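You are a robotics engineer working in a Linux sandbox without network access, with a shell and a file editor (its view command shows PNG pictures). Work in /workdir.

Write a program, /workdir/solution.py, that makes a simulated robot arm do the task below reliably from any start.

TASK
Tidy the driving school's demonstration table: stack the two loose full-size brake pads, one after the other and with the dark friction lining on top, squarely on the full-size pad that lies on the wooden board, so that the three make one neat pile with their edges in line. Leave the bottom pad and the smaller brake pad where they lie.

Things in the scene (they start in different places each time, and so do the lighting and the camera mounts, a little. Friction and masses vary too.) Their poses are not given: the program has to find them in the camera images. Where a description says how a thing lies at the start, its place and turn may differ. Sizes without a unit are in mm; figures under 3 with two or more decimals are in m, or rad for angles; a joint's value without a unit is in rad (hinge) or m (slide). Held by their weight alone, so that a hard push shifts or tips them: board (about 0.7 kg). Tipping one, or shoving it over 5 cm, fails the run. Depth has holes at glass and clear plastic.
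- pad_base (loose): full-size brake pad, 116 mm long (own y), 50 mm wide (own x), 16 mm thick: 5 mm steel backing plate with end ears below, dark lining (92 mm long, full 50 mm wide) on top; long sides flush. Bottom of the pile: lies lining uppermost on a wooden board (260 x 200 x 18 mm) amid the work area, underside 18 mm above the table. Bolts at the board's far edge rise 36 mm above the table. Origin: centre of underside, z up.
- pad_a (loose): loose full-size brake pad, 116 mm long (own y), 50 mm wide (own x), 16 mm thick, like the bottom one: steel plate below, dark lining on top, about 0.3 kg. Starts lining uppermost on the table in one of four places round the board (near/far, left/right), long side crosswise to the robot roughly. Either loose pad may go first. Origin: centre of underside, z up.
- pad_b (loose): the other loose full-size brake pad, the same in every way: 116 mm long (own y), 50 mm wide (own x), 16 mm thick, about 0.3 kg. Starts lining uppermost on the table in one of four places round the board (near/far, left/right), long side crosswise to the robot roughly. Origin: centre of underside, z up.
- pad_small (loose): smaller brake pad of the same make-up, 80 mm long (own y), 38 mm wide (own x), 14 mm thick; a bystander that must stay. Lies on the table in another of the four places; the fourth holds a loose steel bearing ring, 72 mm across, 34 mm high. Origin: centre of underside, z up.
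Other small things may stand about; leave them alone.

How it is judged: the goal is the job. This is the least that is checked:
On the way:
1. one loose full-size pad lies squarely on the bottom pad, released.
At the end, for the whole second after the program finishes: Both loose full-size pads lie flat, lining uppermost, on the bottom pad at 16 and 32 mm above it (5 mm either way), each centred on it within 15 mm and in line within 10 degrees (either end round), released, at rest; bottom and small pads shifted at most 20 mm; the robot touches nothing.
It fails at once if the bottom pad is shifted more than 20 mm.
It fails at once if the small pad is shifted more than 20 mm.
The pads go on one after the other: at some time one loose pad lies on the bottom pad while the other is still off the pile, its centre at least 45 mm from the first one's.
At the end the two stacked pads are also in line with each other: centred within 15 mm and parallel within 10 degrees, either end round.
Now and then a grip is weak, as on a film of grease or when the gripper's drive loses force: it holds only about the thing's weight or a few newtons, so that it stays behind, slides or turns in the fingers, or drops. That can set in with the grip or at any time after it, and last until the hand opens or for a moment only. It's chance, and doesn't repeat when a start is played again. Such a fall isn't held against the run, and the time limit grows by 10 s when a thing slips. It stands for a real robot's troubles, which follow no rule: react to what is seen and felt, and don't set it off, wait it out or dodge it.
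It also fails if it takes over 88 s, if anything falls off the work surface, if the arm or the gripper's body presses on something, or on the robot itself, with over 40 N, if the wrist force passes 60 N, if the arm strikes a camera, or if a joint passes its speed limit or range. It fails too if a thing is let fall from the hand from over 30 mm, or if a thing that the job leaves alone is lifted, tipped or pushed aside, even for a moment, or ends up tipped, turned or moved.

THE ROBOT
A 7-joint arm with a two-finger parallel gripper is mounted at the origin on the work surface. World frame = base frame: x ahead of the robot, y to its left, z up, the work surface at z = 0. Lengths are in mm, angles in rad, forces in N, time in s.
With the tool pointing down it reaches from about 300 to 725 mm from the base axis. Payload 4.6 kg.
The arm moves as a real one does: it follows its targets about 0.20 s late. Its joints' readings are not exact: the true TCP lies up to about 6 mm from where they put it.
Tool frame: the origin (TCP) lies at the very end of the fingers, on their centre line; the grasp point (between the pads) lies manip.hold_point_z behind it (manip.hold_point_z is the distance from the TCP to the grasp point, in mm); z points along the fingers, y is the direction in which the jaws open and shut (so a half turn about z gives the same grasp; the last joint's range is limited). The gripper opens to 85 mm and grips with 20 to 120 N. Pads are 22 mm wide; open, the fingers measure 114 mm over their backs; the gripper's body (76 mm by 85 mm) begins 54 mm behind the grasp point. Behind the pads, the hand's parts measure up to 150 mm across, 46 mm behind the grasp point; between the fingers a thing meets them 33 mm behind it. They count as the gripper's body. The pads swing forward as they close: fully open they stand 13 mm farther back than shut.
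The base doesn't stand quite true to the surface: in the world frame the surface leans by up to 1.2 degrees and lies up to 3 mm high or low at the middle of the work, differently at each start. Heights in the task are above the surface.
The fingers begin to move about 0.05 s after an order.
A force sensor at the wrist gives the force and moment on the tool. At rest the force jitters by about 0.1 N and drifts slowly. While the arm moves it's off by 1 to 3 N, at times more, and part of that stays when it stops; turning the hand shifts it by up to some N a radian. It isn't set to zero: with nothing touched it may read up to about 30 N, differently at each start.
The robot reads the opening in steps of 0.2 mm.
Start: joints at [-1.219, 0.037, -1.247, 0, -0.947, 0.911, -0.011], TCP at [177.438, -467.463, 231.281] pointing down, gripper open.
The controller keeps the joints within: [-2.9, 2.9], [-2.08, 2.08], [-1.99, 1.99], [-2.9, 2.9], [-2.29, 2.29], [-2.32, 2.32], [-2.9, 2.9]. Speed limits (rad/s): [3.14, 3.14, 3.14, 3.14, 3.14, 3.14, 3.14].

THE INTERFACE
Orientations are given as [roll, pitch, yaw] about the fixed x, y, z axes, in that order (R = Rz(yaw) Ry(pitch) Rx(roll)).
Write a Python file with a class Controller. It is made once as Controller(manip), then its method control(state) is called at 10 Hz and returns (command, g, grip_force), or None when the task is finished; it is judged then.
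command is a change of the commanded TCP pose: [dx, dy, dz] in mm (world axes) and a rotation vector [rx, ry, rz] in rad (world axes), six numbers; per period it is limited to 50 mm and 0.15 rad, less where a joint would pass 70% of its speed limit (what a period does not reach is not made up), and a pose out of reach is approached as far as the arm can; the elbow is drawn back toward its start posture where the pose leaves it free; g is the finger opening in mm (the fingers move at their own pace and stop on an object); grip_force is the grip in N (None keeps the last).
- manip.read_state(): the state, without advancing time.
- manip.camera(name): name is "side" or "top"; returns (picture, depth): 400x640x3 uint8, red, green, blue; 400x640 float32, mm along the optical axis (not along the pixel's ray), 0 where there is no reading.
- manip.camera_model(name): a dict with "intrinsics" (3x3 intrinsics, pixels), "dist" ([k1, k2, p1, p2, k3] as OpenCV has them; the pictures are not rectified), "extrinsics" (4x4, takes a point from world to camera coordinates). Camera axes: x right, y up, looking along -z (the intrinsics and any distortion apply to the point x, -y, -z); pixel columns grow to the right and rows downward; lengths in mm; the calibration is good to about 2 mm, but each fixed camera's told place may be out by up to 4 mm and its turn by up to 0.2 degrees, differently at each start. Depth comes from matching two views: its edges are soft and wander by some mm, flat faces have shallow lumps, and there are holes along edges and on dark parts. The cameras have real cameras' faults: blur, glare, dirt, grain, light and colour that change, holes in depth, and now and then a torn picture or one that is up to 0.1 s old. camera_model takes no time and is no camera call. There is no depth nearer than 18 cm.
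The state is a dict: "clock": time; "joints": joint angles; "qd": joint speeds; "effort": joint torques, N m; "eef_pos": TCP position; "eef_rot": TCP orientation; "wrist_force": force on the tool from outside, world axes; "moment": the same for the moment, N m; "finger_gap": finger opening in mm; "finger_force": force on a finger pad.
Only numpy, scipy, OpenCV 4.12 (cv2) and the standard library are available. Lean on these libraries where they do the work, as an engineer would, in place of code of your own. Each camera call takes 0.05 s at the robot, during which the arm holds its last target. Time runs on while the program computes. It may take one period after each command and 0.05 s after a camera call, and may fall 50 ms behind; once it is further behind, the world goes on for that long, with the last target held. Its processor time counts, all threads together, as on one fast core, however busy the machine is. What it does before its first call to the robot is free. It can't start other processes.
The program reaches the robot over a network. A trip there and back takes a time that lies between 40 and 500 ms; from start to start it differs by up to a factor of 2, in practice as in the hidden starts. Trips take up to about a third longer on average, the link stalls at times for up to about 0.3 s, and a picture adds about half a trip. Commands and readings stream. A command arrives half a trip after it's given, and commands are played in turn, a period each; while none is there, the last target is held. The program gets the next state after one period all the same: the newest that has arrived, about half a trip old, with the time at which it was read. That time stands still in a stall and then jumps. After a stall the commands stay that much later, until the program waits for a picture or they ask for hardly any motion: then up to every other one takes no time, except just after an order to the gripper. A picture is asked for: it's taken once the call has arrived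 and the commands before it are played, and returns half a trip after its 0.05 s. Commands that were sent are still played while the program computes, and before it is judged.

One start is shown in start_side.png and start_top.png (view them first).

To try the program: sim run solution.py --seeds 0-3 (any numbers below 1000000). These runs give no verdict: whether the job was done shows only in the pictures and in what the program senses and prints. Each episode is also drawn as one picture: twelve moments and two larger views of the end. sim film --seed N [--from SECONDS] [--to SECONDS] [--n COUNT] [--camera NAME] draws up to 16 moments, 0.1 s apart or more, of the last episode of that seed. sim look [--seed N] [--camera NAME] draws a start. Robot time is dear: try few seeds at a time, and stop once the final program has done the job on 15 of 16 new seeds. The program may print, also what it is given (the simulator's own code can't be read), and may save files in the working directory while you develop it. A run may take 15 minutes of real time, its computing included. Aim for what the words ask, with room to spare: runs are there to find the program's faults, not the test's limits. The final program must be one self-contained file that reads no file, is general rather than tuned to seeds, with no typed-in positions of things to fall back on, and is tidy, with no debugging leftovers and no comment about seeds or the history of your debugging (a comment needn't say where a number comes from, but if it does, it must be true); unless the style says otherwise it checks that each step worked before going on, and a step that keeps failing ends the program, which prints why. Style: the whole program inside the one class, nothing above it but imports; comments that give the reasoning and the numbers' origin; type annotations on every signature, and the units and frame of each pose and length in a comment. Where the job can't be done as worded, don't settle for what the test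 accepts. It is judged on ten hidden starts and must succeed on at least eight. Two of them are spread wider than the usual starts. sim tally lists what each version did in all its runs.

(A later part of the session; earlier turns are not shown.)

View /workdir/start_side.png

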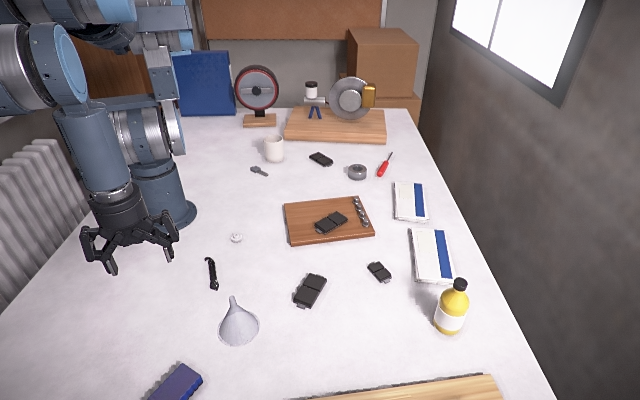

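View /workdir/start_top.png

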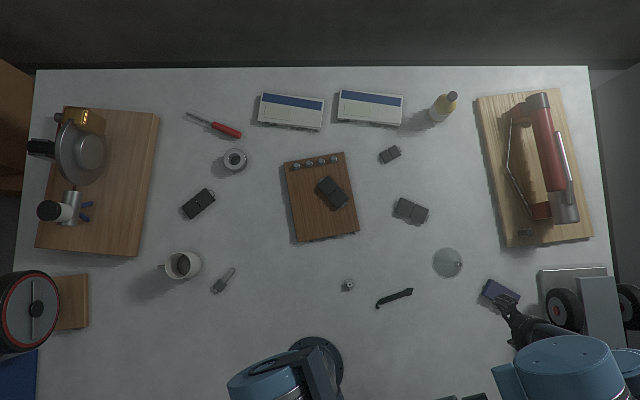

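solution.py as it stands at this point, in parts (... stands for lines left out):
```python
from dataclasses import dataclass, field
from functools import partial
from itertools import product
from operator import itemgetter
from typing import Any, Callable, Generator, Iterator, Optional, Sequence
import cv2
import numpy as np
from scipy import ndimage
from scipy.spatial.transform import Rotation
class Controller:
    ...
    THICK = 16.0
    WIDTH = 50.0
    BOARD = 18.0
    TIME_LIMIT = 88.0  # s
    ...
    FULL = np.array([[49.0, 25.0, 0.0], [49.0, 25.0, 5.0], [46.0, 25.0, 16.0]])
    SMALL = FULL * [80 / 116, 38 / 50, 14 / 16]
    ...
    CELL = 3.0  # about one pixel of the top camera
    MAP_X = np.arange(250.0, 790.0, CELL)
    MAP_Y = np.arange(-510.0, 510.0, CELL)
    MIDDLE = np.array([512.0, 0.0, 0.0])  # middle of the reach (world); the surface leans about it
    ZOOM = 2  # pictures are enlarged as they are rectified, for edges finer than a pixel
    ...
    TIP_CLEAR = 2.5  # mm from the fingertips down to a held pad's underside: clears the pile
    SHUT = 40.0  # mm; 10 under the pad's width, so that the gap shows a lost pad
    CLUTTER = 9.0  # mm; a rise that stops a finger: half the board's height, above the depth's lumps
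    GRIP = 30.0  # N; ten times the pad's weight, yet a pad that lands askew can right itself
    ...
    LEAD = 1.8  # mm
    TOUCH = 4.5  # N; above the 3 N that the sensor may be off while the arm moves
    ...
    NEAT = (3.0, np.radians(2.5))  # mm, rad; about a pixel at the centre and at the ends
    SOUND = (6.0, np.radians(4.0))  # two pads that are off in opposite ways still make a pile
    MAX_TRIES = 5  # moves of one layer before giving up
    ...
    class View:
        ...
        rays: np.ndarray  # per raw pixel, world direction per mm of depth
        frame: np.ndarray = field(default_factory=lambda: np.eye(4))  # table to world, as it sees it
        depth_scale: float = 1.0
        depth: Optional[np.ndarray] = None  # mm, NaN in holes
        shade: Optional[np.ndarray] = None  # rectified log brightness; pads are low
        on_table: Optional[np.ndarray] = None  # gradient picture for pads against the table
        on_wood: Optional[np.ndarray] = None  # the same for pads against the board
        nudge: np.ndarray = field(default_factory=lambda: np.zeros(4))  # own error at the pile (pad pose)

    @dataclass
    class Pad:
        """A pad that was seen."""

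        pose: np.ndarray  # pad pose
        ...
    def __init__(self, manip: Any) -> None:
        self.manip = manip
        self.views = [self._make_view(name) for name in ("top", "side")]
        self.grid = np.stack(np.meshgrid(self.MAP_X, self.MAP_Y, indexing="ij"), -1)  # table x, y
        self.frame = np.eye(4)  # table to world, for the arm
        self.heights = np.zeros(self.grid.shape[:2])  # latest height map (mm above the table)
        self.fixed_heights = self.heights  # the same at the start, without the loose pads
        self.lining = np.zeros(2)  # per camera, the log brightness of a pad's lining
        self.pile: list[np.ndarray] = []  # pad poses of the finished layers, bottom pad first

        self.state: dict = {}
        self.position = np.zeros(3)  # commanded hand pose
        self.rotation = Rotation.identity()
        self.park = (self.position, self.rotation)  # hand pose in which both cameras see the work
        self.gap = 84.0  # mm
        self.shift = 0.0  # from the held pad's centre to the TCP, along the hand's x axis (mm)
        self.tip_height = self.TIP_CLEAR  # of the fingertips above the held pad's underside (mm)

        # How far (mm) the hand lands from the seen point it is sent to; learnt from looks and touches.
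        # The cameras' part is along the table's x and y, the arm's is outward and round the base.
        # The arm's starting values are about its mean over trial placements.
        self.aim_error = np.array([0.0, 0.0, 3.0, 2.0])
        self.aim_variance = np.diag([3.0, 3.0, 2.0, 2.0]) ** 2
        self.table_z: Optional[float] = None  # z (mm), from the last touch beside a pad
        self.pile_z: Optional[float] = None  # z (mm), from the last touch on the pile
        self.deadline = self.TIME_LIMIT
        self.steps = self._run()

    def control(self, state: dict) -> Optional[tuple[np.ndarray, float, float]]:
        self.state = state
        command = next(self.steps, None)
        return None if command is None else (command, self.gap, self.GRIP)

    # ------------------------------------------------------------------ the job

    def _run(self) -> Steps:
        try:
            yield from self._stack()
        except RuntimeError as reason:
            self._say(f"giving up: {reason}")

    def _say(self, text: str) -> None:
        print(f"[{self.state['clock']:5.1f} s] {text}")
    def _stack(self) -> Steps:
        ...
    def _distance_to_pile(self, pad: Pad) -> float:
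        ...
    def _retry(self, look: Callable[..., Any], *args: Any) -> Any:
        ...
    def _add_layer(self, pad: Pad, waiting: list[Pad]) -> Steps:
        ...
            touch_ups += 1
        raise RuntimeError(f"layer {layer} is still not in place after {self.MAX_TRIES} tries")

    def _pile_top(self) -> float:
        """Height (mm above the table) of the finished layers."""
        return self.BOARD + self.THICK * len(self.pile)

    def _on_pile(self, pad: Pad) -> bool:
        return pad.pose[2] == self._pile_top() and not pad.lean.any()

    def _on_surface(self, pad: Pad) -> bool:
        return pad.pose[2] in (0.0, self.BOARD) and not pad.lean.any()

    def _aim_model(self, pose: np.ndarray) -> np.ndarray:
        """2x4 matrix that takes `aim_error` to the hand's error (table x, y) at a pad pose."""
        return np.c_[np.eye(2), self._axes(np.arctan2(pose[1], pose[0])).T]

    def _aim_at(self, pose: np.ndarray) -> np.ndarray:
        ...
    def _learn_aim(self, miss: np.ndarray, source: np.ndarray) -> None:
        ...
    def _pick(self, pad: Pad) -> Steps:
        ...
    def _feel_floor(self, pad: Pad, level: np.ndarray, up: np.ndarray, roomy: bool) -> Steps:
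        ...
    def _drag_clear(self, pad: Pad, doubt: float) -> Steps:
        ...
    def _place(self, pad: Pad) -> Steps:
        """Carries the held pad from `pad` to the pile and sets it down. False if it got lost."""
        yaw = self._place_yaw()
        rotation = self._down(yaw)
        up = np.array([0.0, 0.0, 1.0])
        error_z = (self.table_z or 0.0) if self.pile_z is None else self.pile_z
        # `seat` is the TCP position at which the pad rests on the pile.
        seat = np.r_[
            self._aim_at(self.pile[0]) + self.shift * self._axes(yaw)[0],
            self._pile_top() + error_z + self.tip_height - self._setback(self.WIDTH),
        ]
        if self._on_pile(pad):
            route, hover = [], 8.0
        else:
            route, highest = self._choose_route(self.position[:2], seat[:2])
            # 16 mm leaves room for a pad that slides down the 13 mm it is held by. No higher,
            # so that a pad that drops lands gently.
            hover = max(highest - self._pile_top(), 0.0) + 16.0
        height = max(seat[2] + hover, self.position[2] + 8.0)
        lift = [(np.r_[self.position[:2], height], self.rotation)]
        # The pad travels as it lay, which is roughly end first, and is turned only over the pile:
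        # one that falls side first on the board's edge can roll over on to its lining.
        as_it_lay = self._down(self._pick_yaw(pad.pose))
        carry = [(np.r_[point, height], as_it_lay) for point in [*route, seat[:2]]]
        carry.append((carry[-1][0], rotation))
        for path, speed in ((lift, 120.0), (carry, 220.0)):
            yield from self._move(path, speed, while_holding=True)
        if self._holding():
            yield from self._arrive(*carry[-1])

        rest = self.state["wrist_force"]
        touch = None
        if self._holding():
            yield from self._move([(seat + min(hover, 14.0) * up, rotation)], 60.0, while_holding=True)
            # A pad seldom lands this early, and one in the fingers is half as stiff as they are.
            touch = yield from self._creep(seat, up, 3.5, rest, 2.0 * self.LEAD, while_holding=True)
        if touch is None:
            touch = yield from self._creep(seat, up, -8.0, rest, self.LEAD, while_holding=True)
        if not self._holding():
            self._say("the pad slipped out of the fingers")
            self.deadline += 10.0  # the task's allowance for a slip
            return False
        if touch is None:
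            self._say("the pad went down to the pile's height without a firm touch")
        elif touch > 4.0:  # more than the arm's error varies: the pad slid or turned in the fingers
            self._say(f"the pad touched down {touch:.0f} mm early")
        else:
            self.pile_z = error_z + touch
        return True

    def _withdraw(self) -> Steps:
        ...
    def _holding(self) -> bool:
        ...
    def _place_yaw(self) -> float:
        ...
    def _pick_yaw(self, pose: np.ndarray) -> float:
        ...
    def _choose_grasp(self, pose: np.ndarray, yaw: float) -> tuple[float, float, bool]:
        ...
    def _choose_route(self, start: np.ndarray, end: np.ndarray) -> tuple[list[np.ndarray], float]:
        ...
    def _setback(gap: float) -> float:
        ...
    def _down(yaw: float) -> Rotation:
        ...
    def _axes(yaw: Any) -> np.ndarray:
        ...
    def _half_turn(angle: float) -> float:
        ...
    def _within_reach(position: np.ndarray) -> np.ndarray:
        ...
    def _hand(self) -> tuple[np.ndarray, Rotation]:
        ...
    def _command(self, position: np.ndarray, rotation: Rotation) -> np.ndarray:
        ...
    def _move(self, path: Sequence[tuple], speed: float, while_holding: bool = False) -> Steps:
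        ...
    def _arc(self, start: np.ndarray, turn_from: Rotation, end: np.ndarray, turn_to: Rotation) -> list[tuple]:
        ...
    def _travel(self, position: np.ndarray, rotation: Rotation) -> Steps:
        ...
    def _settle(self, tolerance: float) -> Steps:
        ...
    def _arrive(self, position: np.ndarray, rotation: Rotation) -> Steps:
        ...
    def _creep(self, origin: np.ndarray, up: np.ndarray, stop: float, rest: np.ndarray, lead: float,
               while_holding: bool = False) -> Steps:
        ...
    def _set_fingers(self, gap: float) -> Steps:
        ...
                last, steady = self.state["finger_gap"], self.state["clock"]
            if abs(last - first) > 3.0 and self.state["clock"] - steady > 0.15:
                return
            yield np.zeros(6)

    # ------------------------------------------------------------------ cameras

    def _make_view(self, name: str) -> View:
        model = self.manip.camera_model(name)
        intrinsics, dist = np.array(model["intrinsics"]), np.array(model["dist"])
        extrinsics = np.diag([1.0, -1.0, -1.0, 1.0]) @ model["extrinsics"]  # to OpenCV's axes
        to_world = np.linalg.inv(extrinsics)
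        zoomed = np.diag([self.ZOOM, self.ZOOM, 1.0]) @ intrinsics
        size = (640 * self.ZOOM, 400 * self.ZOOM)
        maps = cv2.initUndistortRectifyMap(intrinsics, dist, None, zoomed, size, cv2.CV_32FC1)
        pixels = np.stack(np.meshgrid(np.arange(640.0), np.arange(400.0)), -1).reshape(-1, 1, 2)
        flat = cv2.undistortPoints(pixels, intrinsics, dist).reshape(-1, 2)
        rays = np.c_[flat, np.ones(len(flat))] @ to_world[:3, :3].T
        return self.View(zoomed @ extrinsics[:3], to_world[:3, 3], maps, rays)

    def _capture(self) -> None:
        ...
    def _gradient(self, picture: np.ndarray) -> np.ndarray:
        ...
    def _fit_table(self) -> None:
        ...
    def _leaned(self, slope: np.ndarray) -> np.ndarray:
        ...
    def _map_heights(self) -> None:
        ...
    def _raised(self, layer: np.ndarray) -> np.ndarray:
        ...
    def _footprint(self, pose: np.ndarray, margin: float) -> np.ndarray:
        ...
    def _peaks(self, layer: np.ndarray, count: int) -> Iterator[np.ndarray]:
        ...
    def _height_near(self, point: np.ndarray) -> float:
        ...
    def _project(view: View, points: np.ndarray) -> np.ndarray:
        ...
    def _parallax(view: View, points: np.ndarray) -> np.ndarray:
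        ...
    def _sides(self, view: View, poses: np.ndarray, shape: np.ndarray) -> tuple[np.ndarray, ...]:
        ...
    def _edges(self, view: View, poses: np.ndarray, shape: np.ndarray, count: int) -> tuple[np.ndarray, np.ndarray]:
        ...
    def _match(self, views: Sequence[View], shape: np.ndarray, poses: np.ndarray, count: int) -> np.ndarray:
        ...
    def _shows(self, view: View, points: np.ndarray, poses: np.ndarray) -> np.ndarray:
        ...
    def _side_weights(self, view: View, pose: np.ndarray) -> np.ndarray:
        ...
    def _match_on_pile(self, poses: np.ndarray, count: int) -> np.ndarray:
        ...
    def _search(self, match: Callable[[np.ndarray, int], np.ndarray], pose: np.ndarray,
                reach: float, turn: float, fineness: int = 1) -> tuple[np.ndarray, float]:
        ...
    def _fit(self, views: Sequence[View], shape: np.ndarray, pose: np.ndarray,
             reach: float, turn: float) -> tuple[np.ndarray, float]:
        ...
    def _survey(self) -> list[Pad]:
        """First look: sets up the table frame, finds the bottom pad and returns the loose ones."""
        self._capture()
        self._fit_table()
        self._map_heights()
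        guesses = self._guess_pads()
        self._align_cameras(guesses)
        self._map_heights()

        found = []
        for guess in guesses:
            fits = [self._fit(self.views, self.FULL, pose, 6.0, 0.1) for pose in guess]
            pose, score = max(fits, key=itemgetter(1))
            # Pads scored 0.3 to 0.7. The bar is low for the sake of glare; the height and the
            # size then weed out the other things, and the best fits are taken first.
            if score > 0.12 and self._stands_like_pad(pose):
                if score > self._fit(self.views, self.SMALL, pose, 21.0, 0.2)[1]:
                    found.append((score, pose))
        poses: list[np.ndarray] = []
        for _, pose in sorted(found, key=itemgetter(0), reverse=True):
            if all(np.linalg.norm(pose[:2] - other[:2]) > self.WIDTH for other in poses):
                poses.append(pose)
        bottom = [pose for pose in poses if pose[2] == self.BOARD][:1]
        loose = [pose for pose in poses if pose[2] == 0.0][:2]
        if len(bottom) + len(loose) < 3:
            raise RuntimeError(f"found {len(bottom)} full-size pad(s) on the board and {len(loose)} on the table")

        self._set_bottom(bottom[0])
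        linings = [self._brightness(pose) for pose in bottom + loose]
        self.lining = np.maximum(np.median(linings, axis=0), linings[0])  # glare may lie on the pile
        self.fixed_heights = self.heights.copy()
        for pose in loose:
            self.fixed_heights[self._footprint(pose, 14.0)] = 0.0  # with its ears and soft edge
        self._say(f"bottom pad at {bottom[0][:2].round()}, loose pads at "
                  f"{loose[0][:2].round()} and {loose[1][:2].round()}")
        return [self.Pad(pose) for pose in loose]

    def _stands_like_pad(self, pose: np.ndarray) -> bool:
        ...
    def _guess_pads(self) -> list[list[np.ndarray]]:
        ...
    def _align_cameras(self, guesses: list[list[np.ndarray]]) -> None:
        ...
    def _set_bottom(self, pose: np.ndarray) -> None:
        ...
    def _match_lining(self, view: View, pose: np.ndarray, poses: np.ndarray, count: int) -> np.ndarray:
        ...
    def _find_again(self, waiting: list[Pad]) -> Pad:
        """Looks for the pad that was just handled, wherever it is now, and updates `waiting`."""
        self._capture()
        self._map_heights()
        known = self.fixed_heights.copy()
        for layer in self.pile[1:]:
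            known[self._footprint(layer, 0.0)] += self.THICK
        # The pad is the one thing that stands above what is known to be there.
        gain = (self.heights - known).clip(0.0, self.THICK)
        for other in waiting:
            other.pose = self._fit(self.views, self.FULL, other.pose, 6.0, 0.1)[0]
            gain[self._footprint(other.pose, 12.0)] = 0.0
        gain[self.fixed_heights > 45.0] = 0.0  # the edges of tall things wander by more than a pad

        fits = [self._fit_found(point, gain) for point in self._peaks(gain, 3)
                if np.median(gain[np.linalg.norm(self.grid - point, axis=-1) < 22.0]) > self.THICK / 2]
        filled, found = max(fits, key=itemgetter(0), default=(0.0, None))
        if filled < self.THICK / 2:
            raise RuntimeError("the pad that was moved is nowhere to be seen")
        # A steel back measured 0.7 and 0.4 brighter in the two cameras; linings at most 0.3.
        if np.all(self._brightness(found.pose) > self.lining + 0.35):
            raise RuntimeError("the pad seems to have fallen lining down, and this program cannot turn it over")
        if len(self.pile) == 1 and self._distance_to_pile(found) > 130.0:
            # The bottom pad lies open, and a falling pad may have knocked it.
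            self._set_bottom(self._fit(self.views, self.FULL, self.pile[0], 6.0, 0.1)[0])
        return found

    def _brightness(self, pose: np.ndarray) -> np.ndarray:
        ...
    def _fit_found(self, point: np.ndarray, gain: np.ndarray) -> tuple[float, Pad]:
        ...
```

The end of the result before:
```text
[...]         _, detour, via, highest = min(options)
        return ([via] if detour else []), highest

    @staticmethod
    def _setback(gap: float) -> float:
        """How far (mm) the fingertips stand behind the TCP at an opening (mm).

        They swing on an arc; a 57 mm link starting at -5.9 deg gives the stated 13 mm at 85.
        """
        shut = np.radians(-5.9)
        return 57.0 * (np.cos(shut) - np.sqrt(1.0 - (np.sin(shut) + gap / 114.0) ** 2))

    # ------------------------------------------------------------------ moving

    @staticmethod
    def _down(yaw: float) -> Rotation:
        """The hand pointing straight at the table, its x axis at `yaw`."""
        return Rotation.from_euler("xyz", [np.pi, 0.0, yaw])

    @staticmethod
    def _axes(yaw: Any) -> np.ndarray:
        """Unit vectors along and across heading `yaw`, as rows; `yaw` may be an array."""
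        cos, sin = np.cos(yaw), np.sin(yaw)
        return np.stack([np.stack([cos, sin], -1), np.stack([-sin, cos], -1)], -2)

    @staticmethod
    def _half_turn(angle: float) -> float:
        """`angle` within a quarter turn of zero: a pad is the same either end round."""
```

```bash
cd /workdir; python3 - <<'E'
s=open('solution.py').read()
def rep(a,b,n=1):
    global s
    assert s.count(a)==n,a
    s=s.replace(a,b)
rep('''        linings = [self._brightness(pose) for pose in bottom + loose]
        self.lining = np.maximum(np.median(linings, axis=0), linings[0])  # glare may lie on the pile
''','''        # The brightest of the three, since glare may lie on any of their places.
        self.lining = np.max([self._brightness(pose) for pose in bottom + loose], axis=0)
''')
rep('''        # A steel back measured 0.7 and 0.4 brighter in the two cameras; linings at most 0.3.
        if np.all(self._brightness(found.pose) > self.lining + 0.35):''','''        # A steel back measured 0.7 and 0.4 brighter than the linings in the two cameras.
        if np.all(self._brightness(found.pose) > self.lining + 0.3):''')
rep("and one in the fingers is half as stiff as they are.","and it can give way in the fingers: twice the lead will do.")
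rep("per camera, the log brightness of a pad's lining","per camera, the highest log brightness of a lining")
rep("# own error at the pile (pad pose)","# its own offset at the pile, added to pad poses")
rep("        self.deadline = self.TIME_LIMIT\n","        self.deadline = self.TIME_LIMIT  # s on the robot's clock\n")
rep('''    def _run(self) -> Steps:
''','''    def _run(self) -> Steps:
        """The whole job; a step that keeps failing raises RuntimeError, which ends it here."""
''')
rep('''    def _on_pile(self, pad: Pad) -> bool:
''','''    def _on_pile(self, pad: Pad) -> bool:
        """Whether a pad lies level on the pile; a level pad is given its floor's exact height."""
''')
rep('''    def _on_surface(self, pad: Pad) -> bool:
''','''    def _on_surface(self, pad: Pad) -> bool:
        """Whether a pad lies level on the table or the board."""
''')
rep('''    def _make_view(self, name: str) -> View:
''','''    def _make_view(self, name: str) -> View:
        """Works out a camera's projection, rectifying maps and pixel rays (world frame, mm)."""
''')
open('solution.py','w').write(s)
E
sed -n '448,$p' solution.py; sim run solution.py --seeds 200-207
```

```text
        """Table x, y (mm) drawn in to where the arm surely reaches at travelling height."""
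        return position[:2] * min(1.0, 660.0 / np.linalg.norm(position[:2]))

    def _hand(self) -> tuple[np.ndarray, Rotation]:
        """The hand pose as last read."""
        lean = self.frame[:3, :3]
        rotation = Rotation.from_matrix(lean.T) * Rotation.from_euler("xyz", self.state["eef_rot"])
        return (self.state["eef_pos"] - self.frame[:3, 3]) @ lean, rotation

    def _command(self, position: np.ndarray, rotation: Rotation) -> np.ndarray:
        """The command (world axes) that takes the target to a hand pose."""
        change = [position - self.position, (rotation * self.rotation.inv()).as_rotvec()]
        self.position, self.rotation = position, rotation
        return (change @ self.frame[:3, :3].T).ravel()

    def _move(self, path: Sequence[tuple], speed: float, while_holding: bool = False) -> Steps:
        """Sends the target through hand poses at `speed` (mm/s), without waiting for the arm."""
        positions = np.array([self.position] + [pose[0] for pose in path])
        angles = Rotation.concatenate([self.rotation] + [pose[1] for pose in path]).as_euler("xyz")
        knots = np.c_[positions, np.unwrap(angles, axis=0)]
        twist = knots[:, 5] - np.arctan2(knots[:, 1], knots[:, 0])  # about the last joint's angle
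        # A period may turn the hand by 0.15 rad and a joint by 0.22 rad; stay well below both.
        periods = np.max([
            np.linalg.norm(np.diff(positions, axis=0), axis=1) / (0.1 * speed),
            np.linalg.norm(np.diff(knots[:, 3:], axis=0), axis=1) / 0.12,
            abs(np.diff(twist)) / 0.17,
        ], axis=0)
        times = np.r_[0.0, np.cumsum(periods + 1e-6)]
        ramp = 4  # periods; a running mean over them eases the start, the corners and the stop
        ticks = np.arange(2 - ramp, np.ceil(times[-1]) + ramp)
        line = np.array([np.interp(ticks, times, column) for column in knots.T])
        for pose in np.lib.stride_tricks.sliding_window_view(line, ramp, axis=1).mean(-1).T:
            if while_holding and not self._holding():
                return
            yield self._command(pose[:3], Rotation.from_euler("xyz", pose[3:]))

    def _arc(self, start: np.ndarray, turn_from: Rotation, end: np.ndarray, turn_to: Rotation) -> list[tuple]:
        """Hand poses round the base from `start` to `end`; a straight line would pass too near it."""
        ends = []
        for position, rotation in ((start, turn_from), (end, turn_to)):
            bearing = np.arctan2(position[1], position[0])
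            # Yaw is taken from the bearing, so that the last joint does not pass its stop.
            roll, pitch, twist = (Rotation.from_euler("z", -bearing) * rotation).as_euler("xyz")
            ends.append([np.linalg.norm(position[:2]), bearing, position[2], roll % (2 * np.pi), pitch, twist])
        return [
            (np.array([radius * np.cos(bearing), radius * np.sin(bearing), z]),
             Rotation.from_euler("xyz", [roll, pitch, twist + bearing]))
            for radius, bearing, z, roll, pitch, twist in np.linspace(*ends, 9)[1:]
        ]

    def _travel(self, position: np.ndarray, rotation: Rotation) -> Steps:
        """From the parking pose to a hand pose: over the clutter at parking height, then down."""
        above = np.r_[self._within_reach(position), self.park[0][2]]
        path = self._arc(self.position, self.rotation, above, rotation)
        path += [(position + [0.0, 0.0, 60.0], rotation), (position, rotation)]
        yield from self._move(path, 400.0)
        yield from self._arrive(position, rotation)

    def _settle(self, tolerance: float) -> Steps:
        """Waits until the hand is within `tolerance` (mm) of its target. False if it stops short."""
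        moved = self.state["clock"]
        while True:
            position, rotation = self._hand()
            turn = (rotation * self.rotation.inv()).magnitude()
            if np.linalg.norm(position - self.position) < tolerance and turn < 0.01:
                return True
            if abs(self.state["qd"]).max() > 0.03:
                moved = self.state["clock"]
            if self.state["clock"] - moved > 1.2:  # longer than a trip, a stall and the arm's lag
                self.position, self.rotation = position, rotation
                return False
            yield np.zeros(6)

    def _arrive(self, position: np.ndarray, rotation: Rotation) -> Steps:
        """Makes sure of a hand pose: what the controller clips from a command is not made up."""
        if (yield from self._settle(1.5)):
            return
        yield from self._move([(position, rotation)], 100.0)
        yield from self._settle(1.5)
        # At the limit of its reach the arm may stay a little short; the open fingers allow for that.
        if np.linalg.norm(self.position - position) > 7.0:
            raise RuntimeError(f"the arm cannot reach {position.round()}")

    def _creep(self, origin: np.ndarray, up: np.ndarray, stop: float, rest: np.ndarray, lead: float,
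               while_holding: bool = False) -> Steps:
        """Feels down the line through `origin` along `up` (table frame) to `stop` mm above `origin`.

        `rest` is the wrist force with nothing touched. Returns the height (mm above `origin`)
        of a touch, with the target taken back there, or None if nothing was touched.
        """
        normal = self.frame[:3, :3] @ up
        deadline = self.state["clock"] + 15.0  # twice the longest descent
        while self.state["clock"] < deadline:
            if while_holding and not self._holding():
                return None
            height = (self._hand()[0] - origin) @ up
            push = (self.state["wrist_force"] - rest) @ normal
            if push > self.TOUCH:
                yield self._command(origin + height * up, self.rotation)
                return height
            target = (self.position - origin) @ up
            if target < stop + 0.01 and height < stop + max(lead - self.LEAD, 0.8):
                return None
            target = min(target, max(target - lead / 3.5, height - lead, stop))
            yield self._command(origin + target * up, self.rotation)
        raise RuntimeError("the arm does not follow its target down")

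    def _set_fingers(self, gap: float) -> Steps:
        """Orders an opening (mm) and waits until the fingers reach it or stop on something."""
        self.gap = gap
        began = steady = self.state["clock"]
        first = last = self.state["finger_gap"]
        while self.state["clock"] - began < 2.5 and abs(self.state["finger_gap"] - gap) > 1.5:
            if abs(self.state["finger_gap"] - last) > 0.5:
                last, steady = self.state["finger_gap"], self.state["clock"]
            if abs(last - first) > 3.0 and self.state["clock"] - steady > 0.15:
                return
            yield np.zeros(6)

    # ------------------------------------------------------------------ cameras

    def _make_view(self, name: str) -> View:
        """Works out a camera's projection, rectifying maps and pixel rays (world frame, mm)."""
        model = self.manip.camera_model(name)
        intrinsics, dist = np.array(model["intrinsics"]), np.array(model["dist"])
        extrinsics = np.diag([1.0, -1.0, -1.0, 1.0]) @ model["extrinsics"]  # to OpenCV's axes
        to_world = np.linalg.inv(extrinsics)
        zoomed = np.diag([self.ZOOM, self.ZOOM, 1.0]) @ intrinsics
        size = (640 * self.ZOOM, 400 * self.ZOOM)
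        maps = cv2.initUndistortRectifyMap(intrinsics, dist, None, zoomed, size, cv2.CV_32FC1)
        pixels = np.stack(np.meshgrid(np.arange(640.0), np.arange(400.0)), -1).reshape(-1, 1, 2)
        flat = cv2.undistortPoints(pixels, intrinsics, dist).reshape(-1, 2)
        rays = np.c_[flat, np.ones(len(flat))] @ to_world[:3, :3].T
        return self.View(zoomed @ extrinsics[:3], to_world[:3, 3], maps, rays)

    def _capture(self) -> None:
        """Takes three pictures with each camera; their median drops a torn one and some grain."""
        for name, view in zip(("top", "side"), self.views):
            pictures, depths = zip(*[self.manip.camera(name) for _ in range(3)])
            first, second, third = pictures
            picture = np.maximum(np.minimum(first, second), np.minimum(np.maximum(first, second), third))
            count = np.count_nonzero(depths, axis=0)
            view.depth = (np.sum(depths, axis=0) / np.where(count, count, np.nan)).ravel()
            # The logarithm evens out the lighting. Against the grey table plain brightness does;
            # against the wood, red less some blue keeps even its shadows apart from the grey pad.
            logs = np.log(picture.astype(np.float32) + 10.0)
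            view.shade, warmth = (cv2.remap(layer, *view.maps, cv2.INTER_CUBIC)
                                  for layer in (logs.mean(-1), 1.5 * logs[..., 0] - 0.5 * logs[..., 2]))
            view.on_table, view.on_wood = self._gradient(view.shade), self._gradient(warmth)

    def _gradient(self, picture: np.ndarray) -> np.ndarray:
        """Two-channel gradient, flattened so that one strong edge cannot outvote three faint ones."""
        smooth = cv2.GaussianBlur(picture, (0, 0), 1.0)
        parts = [cv2.Sobel(smooth, cv2.CV_32F, *order, scale=self.ZOOM / 8) for order in ((1, 0), (0, 1))]
        damping = np.sqrt(cv2.magnitude(*parts) + 0.03)
        return cv2.merge([part / damping for part in parts])

    def _fit_table(self) -> None:
        """Finds the surface's lean in each camera's depth, and from it the table frame."""
        slopes = []
        for view in self.views:
            points = view.eye + view.rays[::3] * view.depth[::3, None] - self.MIDDLE
            points = points[np.all(abs(points) < [270.0, 480.0, 30.0], axis=1)]
            if len(points) < 1000:
                raise RuntimeError("a camera has no depth on the table")
            design = np.c_[points[:, :2], np.ones(len(points))]
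            plane = np.array([0.0, 0.0, np.median(points[:, 2])])
            for band in (15.0, 10.0, 7.0, 5.0, 5.0, 5.0):  # mm; narrows until only table is left
                inside = abs(points[:, 2] - design @ plane) < band
                plane = np.linalg.lstsq(design[inside], points[inside, 2], rcond=None)[0]
            # The depth puts the surface up to 9 mm off, where it is known to be within 3 mm:
            # most of that is an error of scale.
            view.depth_scale = view.eye[2] / (view.eye[2] - plane[2])
            view.frame = self._leaned(plane[:2])
            slopes.append(plane[:2])
        self.frame = self._leaned(np.mean(slopes, axis=0))

    def _leaned(self, slope: np.ndarray) -> np.ndarray:
        """Table-to-world transform (4x4, mm) of a surface that rises by `slope` along x and y."""
        frame = np.eye(4)
        frame[:3, :3] = Rotation.from_rotvec([slope[1], -slope[0], 0.0]).as_matrix()
        frame[:3, 3] = self.MIDDLE - frame[:3, :3] @ self.MIDDLE
        return frame

    def _map_heights(self) -> None:
        """Bins both cameras' depth into the height map."""
        shape = self.grid.shape[:2]
        total, weight = np.zeros(shape), np.zeros(shape)
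        # The side camera smears edges along its slanting rays, so it mainly fills in holes.
        for view, trust in zip(self.views, (1.0, 0.2)):
            world = view.eye + view.rays * (view.depth_scale * view.depth[:, None])
            points = (world - view.frame[:3, 3]) @ view.frame[:3, :3]
            cells = (points[:, :2] - self.grid[0, 0]) / self.CELL + 0.5
            keep = np.all((cells >= 0) & (cells < shape), axis=1) & (abs(points[:, 2] - 80.0) < 100.0)
            index = np.ravel_multi_index(cells[keep].astype(int).T, shape)
            total += trust * np.bincount(index, points[keep, 2], total.size).reshape(shape)
            weight += trust * np.bincount(index, minlength=total.size).reshape(shape)
        total, weight = (cv2.GaussianBlur(layer, (0, 0), 1.0) for layer in (total, weight))
        seen = weight > 0.02
        nearest = ndimage.distance_transform_edt(~seen, return_distances=False, return_indices=True)
        self.heights = (total / np.maximum(weight, 0.02))[tuple(nearest)]

    def _raised(self, layer: np.ndarray) -> np.ndarray:
        """How far a map stands above its surroundings, for things under 80 mm across."""
        size = int(80.0 / self.CELL) | 1
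        return cv2.morphologyEx(layer, cv2.MORPH_TOPHAT, np.ones((size, size), np.uint8))

    def _footprint(self, pose: np.ndarray, margin: float) -> np.ndarray:
        """Map cells within `margin` (mm) of the lining of a pad at `pose`."""
        local = (self.grid - pose[:2]) @ self._axes(pose[3]).T
        return np.all(abs(local) < self.FULL[2, :2] + margin, axis=-1)

    def _peaks(self, layer: np.ndarray, count: int) -> Iterator[np.ndarray]:
        """Table x, y (mm) of the strongest pad-sized blobs in a map."""
        smooth = cv2.GaussianBlur(layer, (0, 0), 18.0 / self.CELL)
        cells = np.argwhere(smooth == ndimage.maximum_filter(smooth, int(45.0 / self.CELL)))
        for cell in cells[np.argsort(-smooth[tuple(cells.T)])[:count]]:
            yield self.grid[tuple(cell)]

    def _height_near(self, point: np.ndarray) -> float:
        """Height (mm) of the map round a table x, y."""
        return float(np.median(self.heights[np.linalg.norm(self.grid - point, axis=-1) < 16.0]))

    # ------------------------------------------------------------------ fitting outlines

    @staticmethod
    def _project(view: View, points: np.ndarray) -> np.ndarray:
        """Rectified pixels of table points (mm)."""
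        pixels = cv2.perspectiveTransform(points.astype(np.float32).reshape(1, -1, 3), view.matrix @ view.frame)
        return pixels.reshape(*points.shape[:-1], 2)

    @staticmethod
    def _parallax(view: View, points: np.ndarray) -> np.ndarray:
        """How far (table x, y) a camera's ray through each table point runs on per mm it drops."""
        ray = points - (view.eye - view.frame[:3, 3]) @ view.frame[:3, :3]
        return ray[..., :2] / -ray[..., 2:]

    def _sides(self, view: View, poses: np.ndarray, shape: np.ndarray) -> tuple[np.ndarray, ...]:
        """For the four sides of N pad poses, the edge that bounds the pad as the camera sees it.

        Returns the outward normals (N, 4, 2), and (N, 4) each: the edge's distance from the
        centre, its height, and the distance at which it appears on the underside's plane (mm).
        """
        normals = self._axes(poses[:, 3:] + np.arange(4) * np.pi / 2)[..., 0, :]
        run = np.einsum("nsk,nk->ns", normals, self._parallax(view, poses[:, :3]))
        halves = shape[:, [0, 1, 0, 1]].T
        reach = halves + run[..., None] * shape[:, 2]
        outer = reach.argmax(-1)
        return normals, halves[np.arange(4), outer], shape[outer, 2], reach.max(-1)

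    def _edges(self, view: View, poses: np.ndarray, shape: np.ndarray, count: int) -> tuple[np.ndarray, np.ndarray]:
< truncated lines 252-313 >
... self.pile[0][3]))

    def _search(self, match: Callable[[np.ndarray, int], np.ndarray], pose: np.ndarray,
                reach: float, turn: float, fineness: int = 1) -> tuple[np.ndarray, float]:
        """The best pad pose within about `reach` (mm) and `turn` (rad) of `pose`, and its score."""
        # Each grid covers a step of the one before; the first has `fineness` steps to a pixel.
        grids = [(reach, 3.0 / fineness, turn, np.radians(6.0) / fineness, 6 * fineness),
                 (3.0, 1.0, np.radians(4.5), np.radians(1.5), 12),
                 (0.9, 0.3, np.radians(1.2), np.radians(0.4), 20)]
        for span, step, sweep, notch, count in grids:
            shifts = step * np.arange(-round(span / step), round(span / step) + 1)
            turns = notch * np.arange(-round(sweep / notch), round(sweep / notch) + 1)
            poses = pose + np.stack(np.meshgrid(shifts, shifts, 0.0, turns), -1).reshape(-1, 4)
            scores = match(poses, count)
            pose = poses[scores.argmax()]
        return pose, float(scores.max())

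    def _fit(self, views: Sequence[View], shape: np.ndarray, pose: np.ndarray,
             reach: float, turn: float) -> tuple[np.ndarray, float]:
        """`_search` for a free-lying pad."""
        return self._search(partial(self._match, views, shape), pose, reach, turn)

    # ------------------------------------------------------------------ looking

    def _survey(self) -> list[Pad]:
        """First look: sets up the table frame, finds the bottom pad and returns the loose ones."""
        self._capture()
        self._fit_table()
        self._map_heights()
        guesses = self._guess_pads()
        self._align_cameras(guesses)
        self._map_heights()

        found = []
        for guess in guesses:
            fits = [self._fit(self.views, self.FULL, pose, 6.0, 0.1) for pose in guess]
            pose, score = max(fits, key=itemgetter(1))
            # Pads scored 0.3 to 0.7. The bar is low for the sake of glare; the height and the
            # size then weed out the other things, and the best fits are taken first.
            if score > 0.12 and self._stands_like_pad(pose):
                if score > self._fit(self.views, self.SMALL, pose, 21.0, 0.2)[1]:
                    found.append((score, pose))
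        poses: list[np.ndarray] = []
        for _, pose in sorted(found, key=itemgetter(0), reverse=True):
            if all(np.linalg.norm(pose[:2] - other[:2]) > self.WIDTH for other in poses):
                poses.append(pose)
        bottom = [pose for pose in poses if pose[2] == self.BOARD][:1]
        loose = [pose for pose in poses if pose[2] == 0.0][:2]
        if len(bottom) + len(loose) < 3:
            raise RuntimeError(f"found {len(bottom)} full-size pad(s) on the board and {len(loose)} on the table")

        self._set_bottom(bottom[0])
        # The brightest of the three, since glare may lie on any of their places.
        self.lining = np.max([self._brightness(pose) for pose in bottom + loose], axis=0)
        self.fixed_heights = self.heights.copy()
        for pose in loose:
            self.fixed_heights[self._footprint(pose, 14.0)] = 0.0  # with its ears and soft edge
        self._say(f"bottom pad at {bottom[0][:2].round()}, loose pads at "
                  f"{loose[0][:2].round()} and {loose[1][:2].round()}")
        return [self.Pad(pose) for pose in loose]

    def _stands_like_pad(self, pose: np.ndarray) -> bool:
        """Whether the height map has a level top at a pad pose; the ring and the bolts have none."""
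        error = self.heights[self._footprint(pose, -7.0)] - pose[2] - self.THICK
        return bool(np.percentile(abs(error), 70) < self.THICK / 2)

    def _guess_pads(self) -> list[list[np.ndarray]]:
        """For each dark, raised spot, the pad pose that fits best in each camera alone."""
        evidence = self._raised(self.heights).clip(0.0, self.THICK) / self.THICK
        between = np.dstack([self.grid, np.full(self.heights.shape, self.THICK + self.BOARD / 2)])
        for view in self.views:
            shade = cv2.remap(view.shade, self._project(view, between), None, cv2.INTER_LINEAR)
            evidence += self._raised(-shade).clip(0.0, 0.5)  # each camera counts half as much as depth
        guesses = []
        for point in self._peaks(evidence, 14):
            top = self._height_near(point)
            if 7.0 < top < 43.0 and 290.0 < np.linalg.norm(point) < 770.0:
                pose = np.r_[point, self.BOARD if top > self.THICK + self.BOARD / 2 else 0.0, 0.0]
                guesses.append([self._fit([view], self.FULL, pose, 21.0, np.pi / 2)[0] for view in self.views])
        return guesses

    def _align_cameras(self, guesses: list[list[np.ndarray]]) -> None:
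        """Shifts the cameras' frames to agree on the pads that both of them see well."""
        offsets, weights = [], []
        for top, side in guesses:
            score = min(self._match([view], self.FULL, pose[None], 20)[0]
                        for view, pose in zip(self.views, (top, side)))
            if np.linalg.norm(side[:2] - top[:2]) < 22.0 and abs(self._half_turn(side[3] - top[3])) < 0.1:
                offsets.append(side[:2] - top[:2])
                weights.append(score**4 + 1e-9)  # so steep that things other than pads hardly count
        if offsets:
            offset = np.average(offsets, axis=0, weights=weights)
            # An error of height misleads the slanting side camera more, so it gives way more.
            self.views[0].frame[:2, 3] -= offset * [0.4, 0.25]
            self.views[1].frame[:2, 3] += offset * [0.6, 0.75]

    def _set_bottom(self, pose: np.ndarray) -> None:
        """Notes the bottom pad's pose, and where each camera sees it, to measure the pile from."""
        self.pile = [pose]
        for view in self.views:
            view.nudge = self._search(partial(self._match_lining, view, pose), pose, 0.0, 0.0)[0] - pose

    def _match_lining(self, view: View, pose: np.ndarray, poses: np.ndarray, count: int) -> np.ndarray:
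        """How well the bottom pad fits at `poses`, judged by the sides that a pad on it will show."""
        score = self._edges(view, poses, self.FULL, count)[1].mean(-1) @ self._side_weights(view, pose)
        return np.where(poses[:, 3] == pose[3], score, -np.inf)  # the cameras' turn is known well

    def _find_again(self, waiting: list[Pad]) -> Pad:
        """Looks for the pad that was just handled, wherever it is now, and updates `waiting`."""
        self._capture()
        self._map_heights()
        known = self.fixed_heights.copy()
        for layer in self.pile[1:]:
            known[self._footprint(layer, 0.0)] += self.THICK
        # The pad is the one thing that stands above what is known to be there.
        gain = (self.heights - known).clip(0.0, self.THICK)
        for other in waiting:
            other.pose = self._fit(self.views, self.FULL, other.pose, 6.0, 0.1)[0]
            gain[self._footprint(other.pose, 12.0)] = 0.0
        gain[self.fixed_heights > 45.0] = 0.0  # the edges of tall things wander by more than a pad

        fits = [self._fit_found(point, gain) for point in self._peaks(gain, 3)
                if np.median(gain[np.linalg.norm(self.grid - point, axis=-1) < 22.0]) > self.THICK / 2]
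        filled, found = max(fits, key=itemgetter(0), default=(0.0, None))
        if filled < self.THICK / 2:
            raise RuntimeError("the pad that was moved is nowhere to be seen")
        # A steel back measured 0.7 and 0.4 brighter than the linings in the two cameras.
        if np.all(self._brightness(found.pose) > self.lining + 0.3):
            raise RuntimeError("the pad seems to have fallen lining down, and this program cannot turn it over")
        if len(self.pile) == 1 and self._distance_to_pile(found) > 130.0:
            # The bottom pad lies open, and a falling pad may have knocked it.
            self._set_bottom(self._fit(self.views, self.FULL, self.pile[0], 6.0, 0.1)[0])
        return found

    def _brightness(self, pose: np.ndarray) -> np.ndarray:
        """Per camera, the log brightness of the top of a pad at a pad pose."""
        cells = self.grid[self._footprint(pose, -10.0)]
        top = np.c_[cells, np.full(len(cells), pose[2] + self.THICK)][None]
        return np.array([np.median(cv2.remap(view.shade, self._project(view, top), None, cv2.INTER_LINEAR))
                         for view in self.views])

    def _fit_found(self, point: np.ndarray, gain: np.ndarray) -> tuple[float, Pad]:
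        """Fits a pad to the blob in `gain` at a table x, y; also returns its mean gain (mm)."""
        labels = ndimage.label(gain > self.THICK / 2)[0]
        near = np.linalg.norm(self.grid - point, axis=-1)
        blob = (labels == np.bincount(labels[(near < 22.0) & (labels > 0)]).argmax()) & (near < 80.0)
        centre = self.grid[blob].mean(0)
        axis = np.linalg.eigh(np.cov(self.grid[blob].T))[1][:, 1]
        pose = np.r_[centre, 0.0, np.arctan2(axis[1], axis[0])]

        inner = self._footprint(pose, -10.0)
        design = np.c_[self.grid[inner] - centre, np.ones(np.count_nonzero(inner))]
        *slope, top = np.linalg.lstsq(design, self.heights[inner], rcond=None)[0]
        along, across = self._axes(pose[3]) @ slope
        floors = np.array([0.0, self.BOARD, self._pile_top()])
        floor = floors[abs(floors + self.THICK - top).argmin()]
        # Propped on the 16 mm of a pad or the 18 mm of the board, it slopes at least 0.15 along
        # or 0.33 across. Less than most of that is the depth's lumps.
        level = abs(along) < 0.13 and abs(across) < 0.28
        # With its middle well over the pile it cannot lie any other way than level.
        carried = floor == self._pile_top() and np.linalg.norm(centre - self.pile[0][:2]) < 15.0
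        flat = carried or (level and abs(top - self.THICK - floor) < 7.0)
        pose[2] = floor if flat else top - self.THICK

        turn = self._half_turn(pose[3] - self.pile[0][3])
        if pose[2] == self._pile_top() and abs(turn) < 0.4:
            pose[3] = self.pile[0][3] + turn  # the same end round as the pile, so that the sides pair up
            pose = self._search(self._match_on_pile, pose, 9.0, 0.2, fineness=2)[0]
        else:
            pose = self._fit(self.views, self.FULL, pose, 12.0, 0.3)[0]
        lean = np.zeros(3) if flat else np.arctan([slope[1], -slope[0], 0.0]).clip(-0.4, 0.4)
        return float(gain[self._footprint(pose, 0.0)].mean()), self.Pad(pose, lean)
seed 200: ran (72.6 s, 0.4 s of it while the program computed)
  peaks (forces smoothed over 0.04 s; joint_speed as a share of its limit): {'wrist_N': 36.01, 'joint_speed': 0.38}
  printed:
    [  0.0 s] bottom pad at [ 485. -109.], loose pads at [542. 368.] and [ 353. -228.]
    [ 23.3 s] layer 1: 4.4 mm and 0.0 deg off the bottom pad
    [ 36.0 s] layer 1: 0.4 mm and 0.0 deg off the bottom pad
    [ 59.0 s] layer 2: 3.4 mm and 0.3 deg off the bottom pad
    [ 71.2 s] layer 2: 1.7 mm and 0.1 deg off the bottom pad
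    [ 71.2 s] done: three pads in one pile
seed 201: ran (66.53 s, 0.39 s of it while the program computed)
  peaks (forces smoothed over 0.04 s; joint_speed as a share of its limit): {'wrist_N': 29.65, 'joint_speed': 0.38}
  printed:
    [  0.0 s] bottom pad at [497.  38.], loose pads at [388. 275.] and [612. 353.]
    [ 15.0 s] the pad slipped out of the fingers
    [ 19.9 s] layer 1: the pad is not on the pile but at [403. 280.   0.]
    [ 41.8 s] layer 1: 3.3 mm and 0.9 deg off the bottom pad
    [ 65.1 s] layer 2: 0.9 mm and 0.3 deg off the bottom pad
    [ 65.1 s] done: three pads in one pile
seed 202: ran (49.83 s, 0.38 s of it while the program computed)
  peaks (forces smoothed over 0.04 s; joint_speed as a share of its limit): {'wrist_N': 26.11, 'joint_speed': 0.42}
  printed:
    [  0.0 s] bottom pad at [521.  16.], loose pads at [466. 310.] and [ 328. -379.]
    [ 26.8 s] layer 1: 2.1 mm and 0.2 deg off the bottom pad
    [ 48.4 s] layer 2: 0.3 mm and 0.1 deg off the bottom pad
    [ 48.4 s] done: three pads in one pile
seed 203: ran (57.0 s, 0.56 s of it while the program computed)
  peaks (forces smoothed over 0.04 s; joint_speed as a share of its limit): {'wrist_N': 24.56, 'joint_speed': 0.38}
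  printed:
    [  0.0 s] bottom pad at [438.  11.], loose pads at [566. 394.] and [ 522. -326.]
    [ 21.1 s] layer 1: 2.4 mm and 0.1 deg off the bottom pad
    [ 43.3 s] layer 2: 5.8 mm and 0.2 deg off the bottom pad
    [ 55.6 s] layer 2: 2.1 mm and 0.1 deg off the bottom pad
    [ 55.6 s] done: three pads in one pile
seed 204: ran (44.51 s, 0.41 s of it while the program computed)
  peaks (forces smoothed over 0.04 s; joint_speed as a share of its limit): {'wrist_N': 20.3, 'joint_speed': 0.38}
  printed:
    [  0.0 s] bottom pad at [513. -41.], loose pads at [ 656. -298.] and [543. 262.]
    [ 22.7 s] layer 1: 2.6 mm and 0.1 deg off the bottom pad
    [ 43.1 s] layer 2: 0.4 mm and 0.4 deg off the bottom pad
    [ 43.1 s] done: three pads in one pile
seed 205: ran (50.37 s, 0.34 s of it while the program computed)
  peaks (forces smoothed over 0.04 s; joint_speed as a share of its limit): {'wrist_N': 23.83, 'joint_speed': 0.38}
  printed:
    [  0.0 s] bottom pad at [473. -40.], loose pads at [621. 356.] and [555. 182.]
    [ 25.7 s] layer 1: 0.9 mm and 0.1 deg off the bottom pad
    [ 49.0 s] layer 2: 0.5 mm and 0.3 deg off the bottom pad
    [ 49.0 s] done: three pads in one pile
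seed 206: ran (64.03 s, 0.42 s of it while the program computed)
  peaks (forces smoothed over 0.04 s; joint_speed as a share of its limit): {'wrist_N': 22.82, 'joint_speed': 0.37}
  printed:
    [  0.0 s] bottom pad at [442. -67.], loose pads at [569. 375.] and [540. 218.]
    [ 14.9 s] the pad slipped out of the fingers
    [ 19.8 s] layer 1: the pad is not on the pile but at [553. 219.   0.]
    [ 40.8 s] layer 1: 0.8 mm and 0.1 deg off the bottom pad
    [ 62.6 s] layer 2: 2.2 mm and 0.1 deg off the bottom pad
    [ 62.6 s] done: three pads in one pile
seed 207: ran (43.77 s, 0.44 s of it while the program computed)
  peaks (forces smoothed over 0.04 s; joint_speed as a share of its limit): {'wrist_N': 25.38, 'joint_speed': 0.38}
  printed:
    [  0.0 s] bottom pad at [443.   4.], loose pads at [411. 239.] and [544. 206.]
    [ 22.6 s] layer 1: 3.0 mm and 0.6 deg off the bottom pad
    [ 42.4 s] layer 2: 1.3 mm and 0.2 deg off the bottom pad
    [ 42.4 s] done: three pads in one pile
seed 200 drawn, picture: /workdir/pics/film_61_200.png
seed 201 drawn, picture: /workdir/pics/film_61_201.png
seed 202 drawn, picture: /workdir/pics/film_61_202.png
seed 203 drawn, picture: /workdir/pics/film_61_203.png
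seed 204 drawn, picture: /workdir/pics/film_61_204.png
seed 205 drawn, picture: /workdir/pics/film_61_205.png
seed 206 drawn, picture: /workdir/pics/film_61_206.png
seed 207 drawn, picture: /workdir/pics/film_61_207.png
8 run
```

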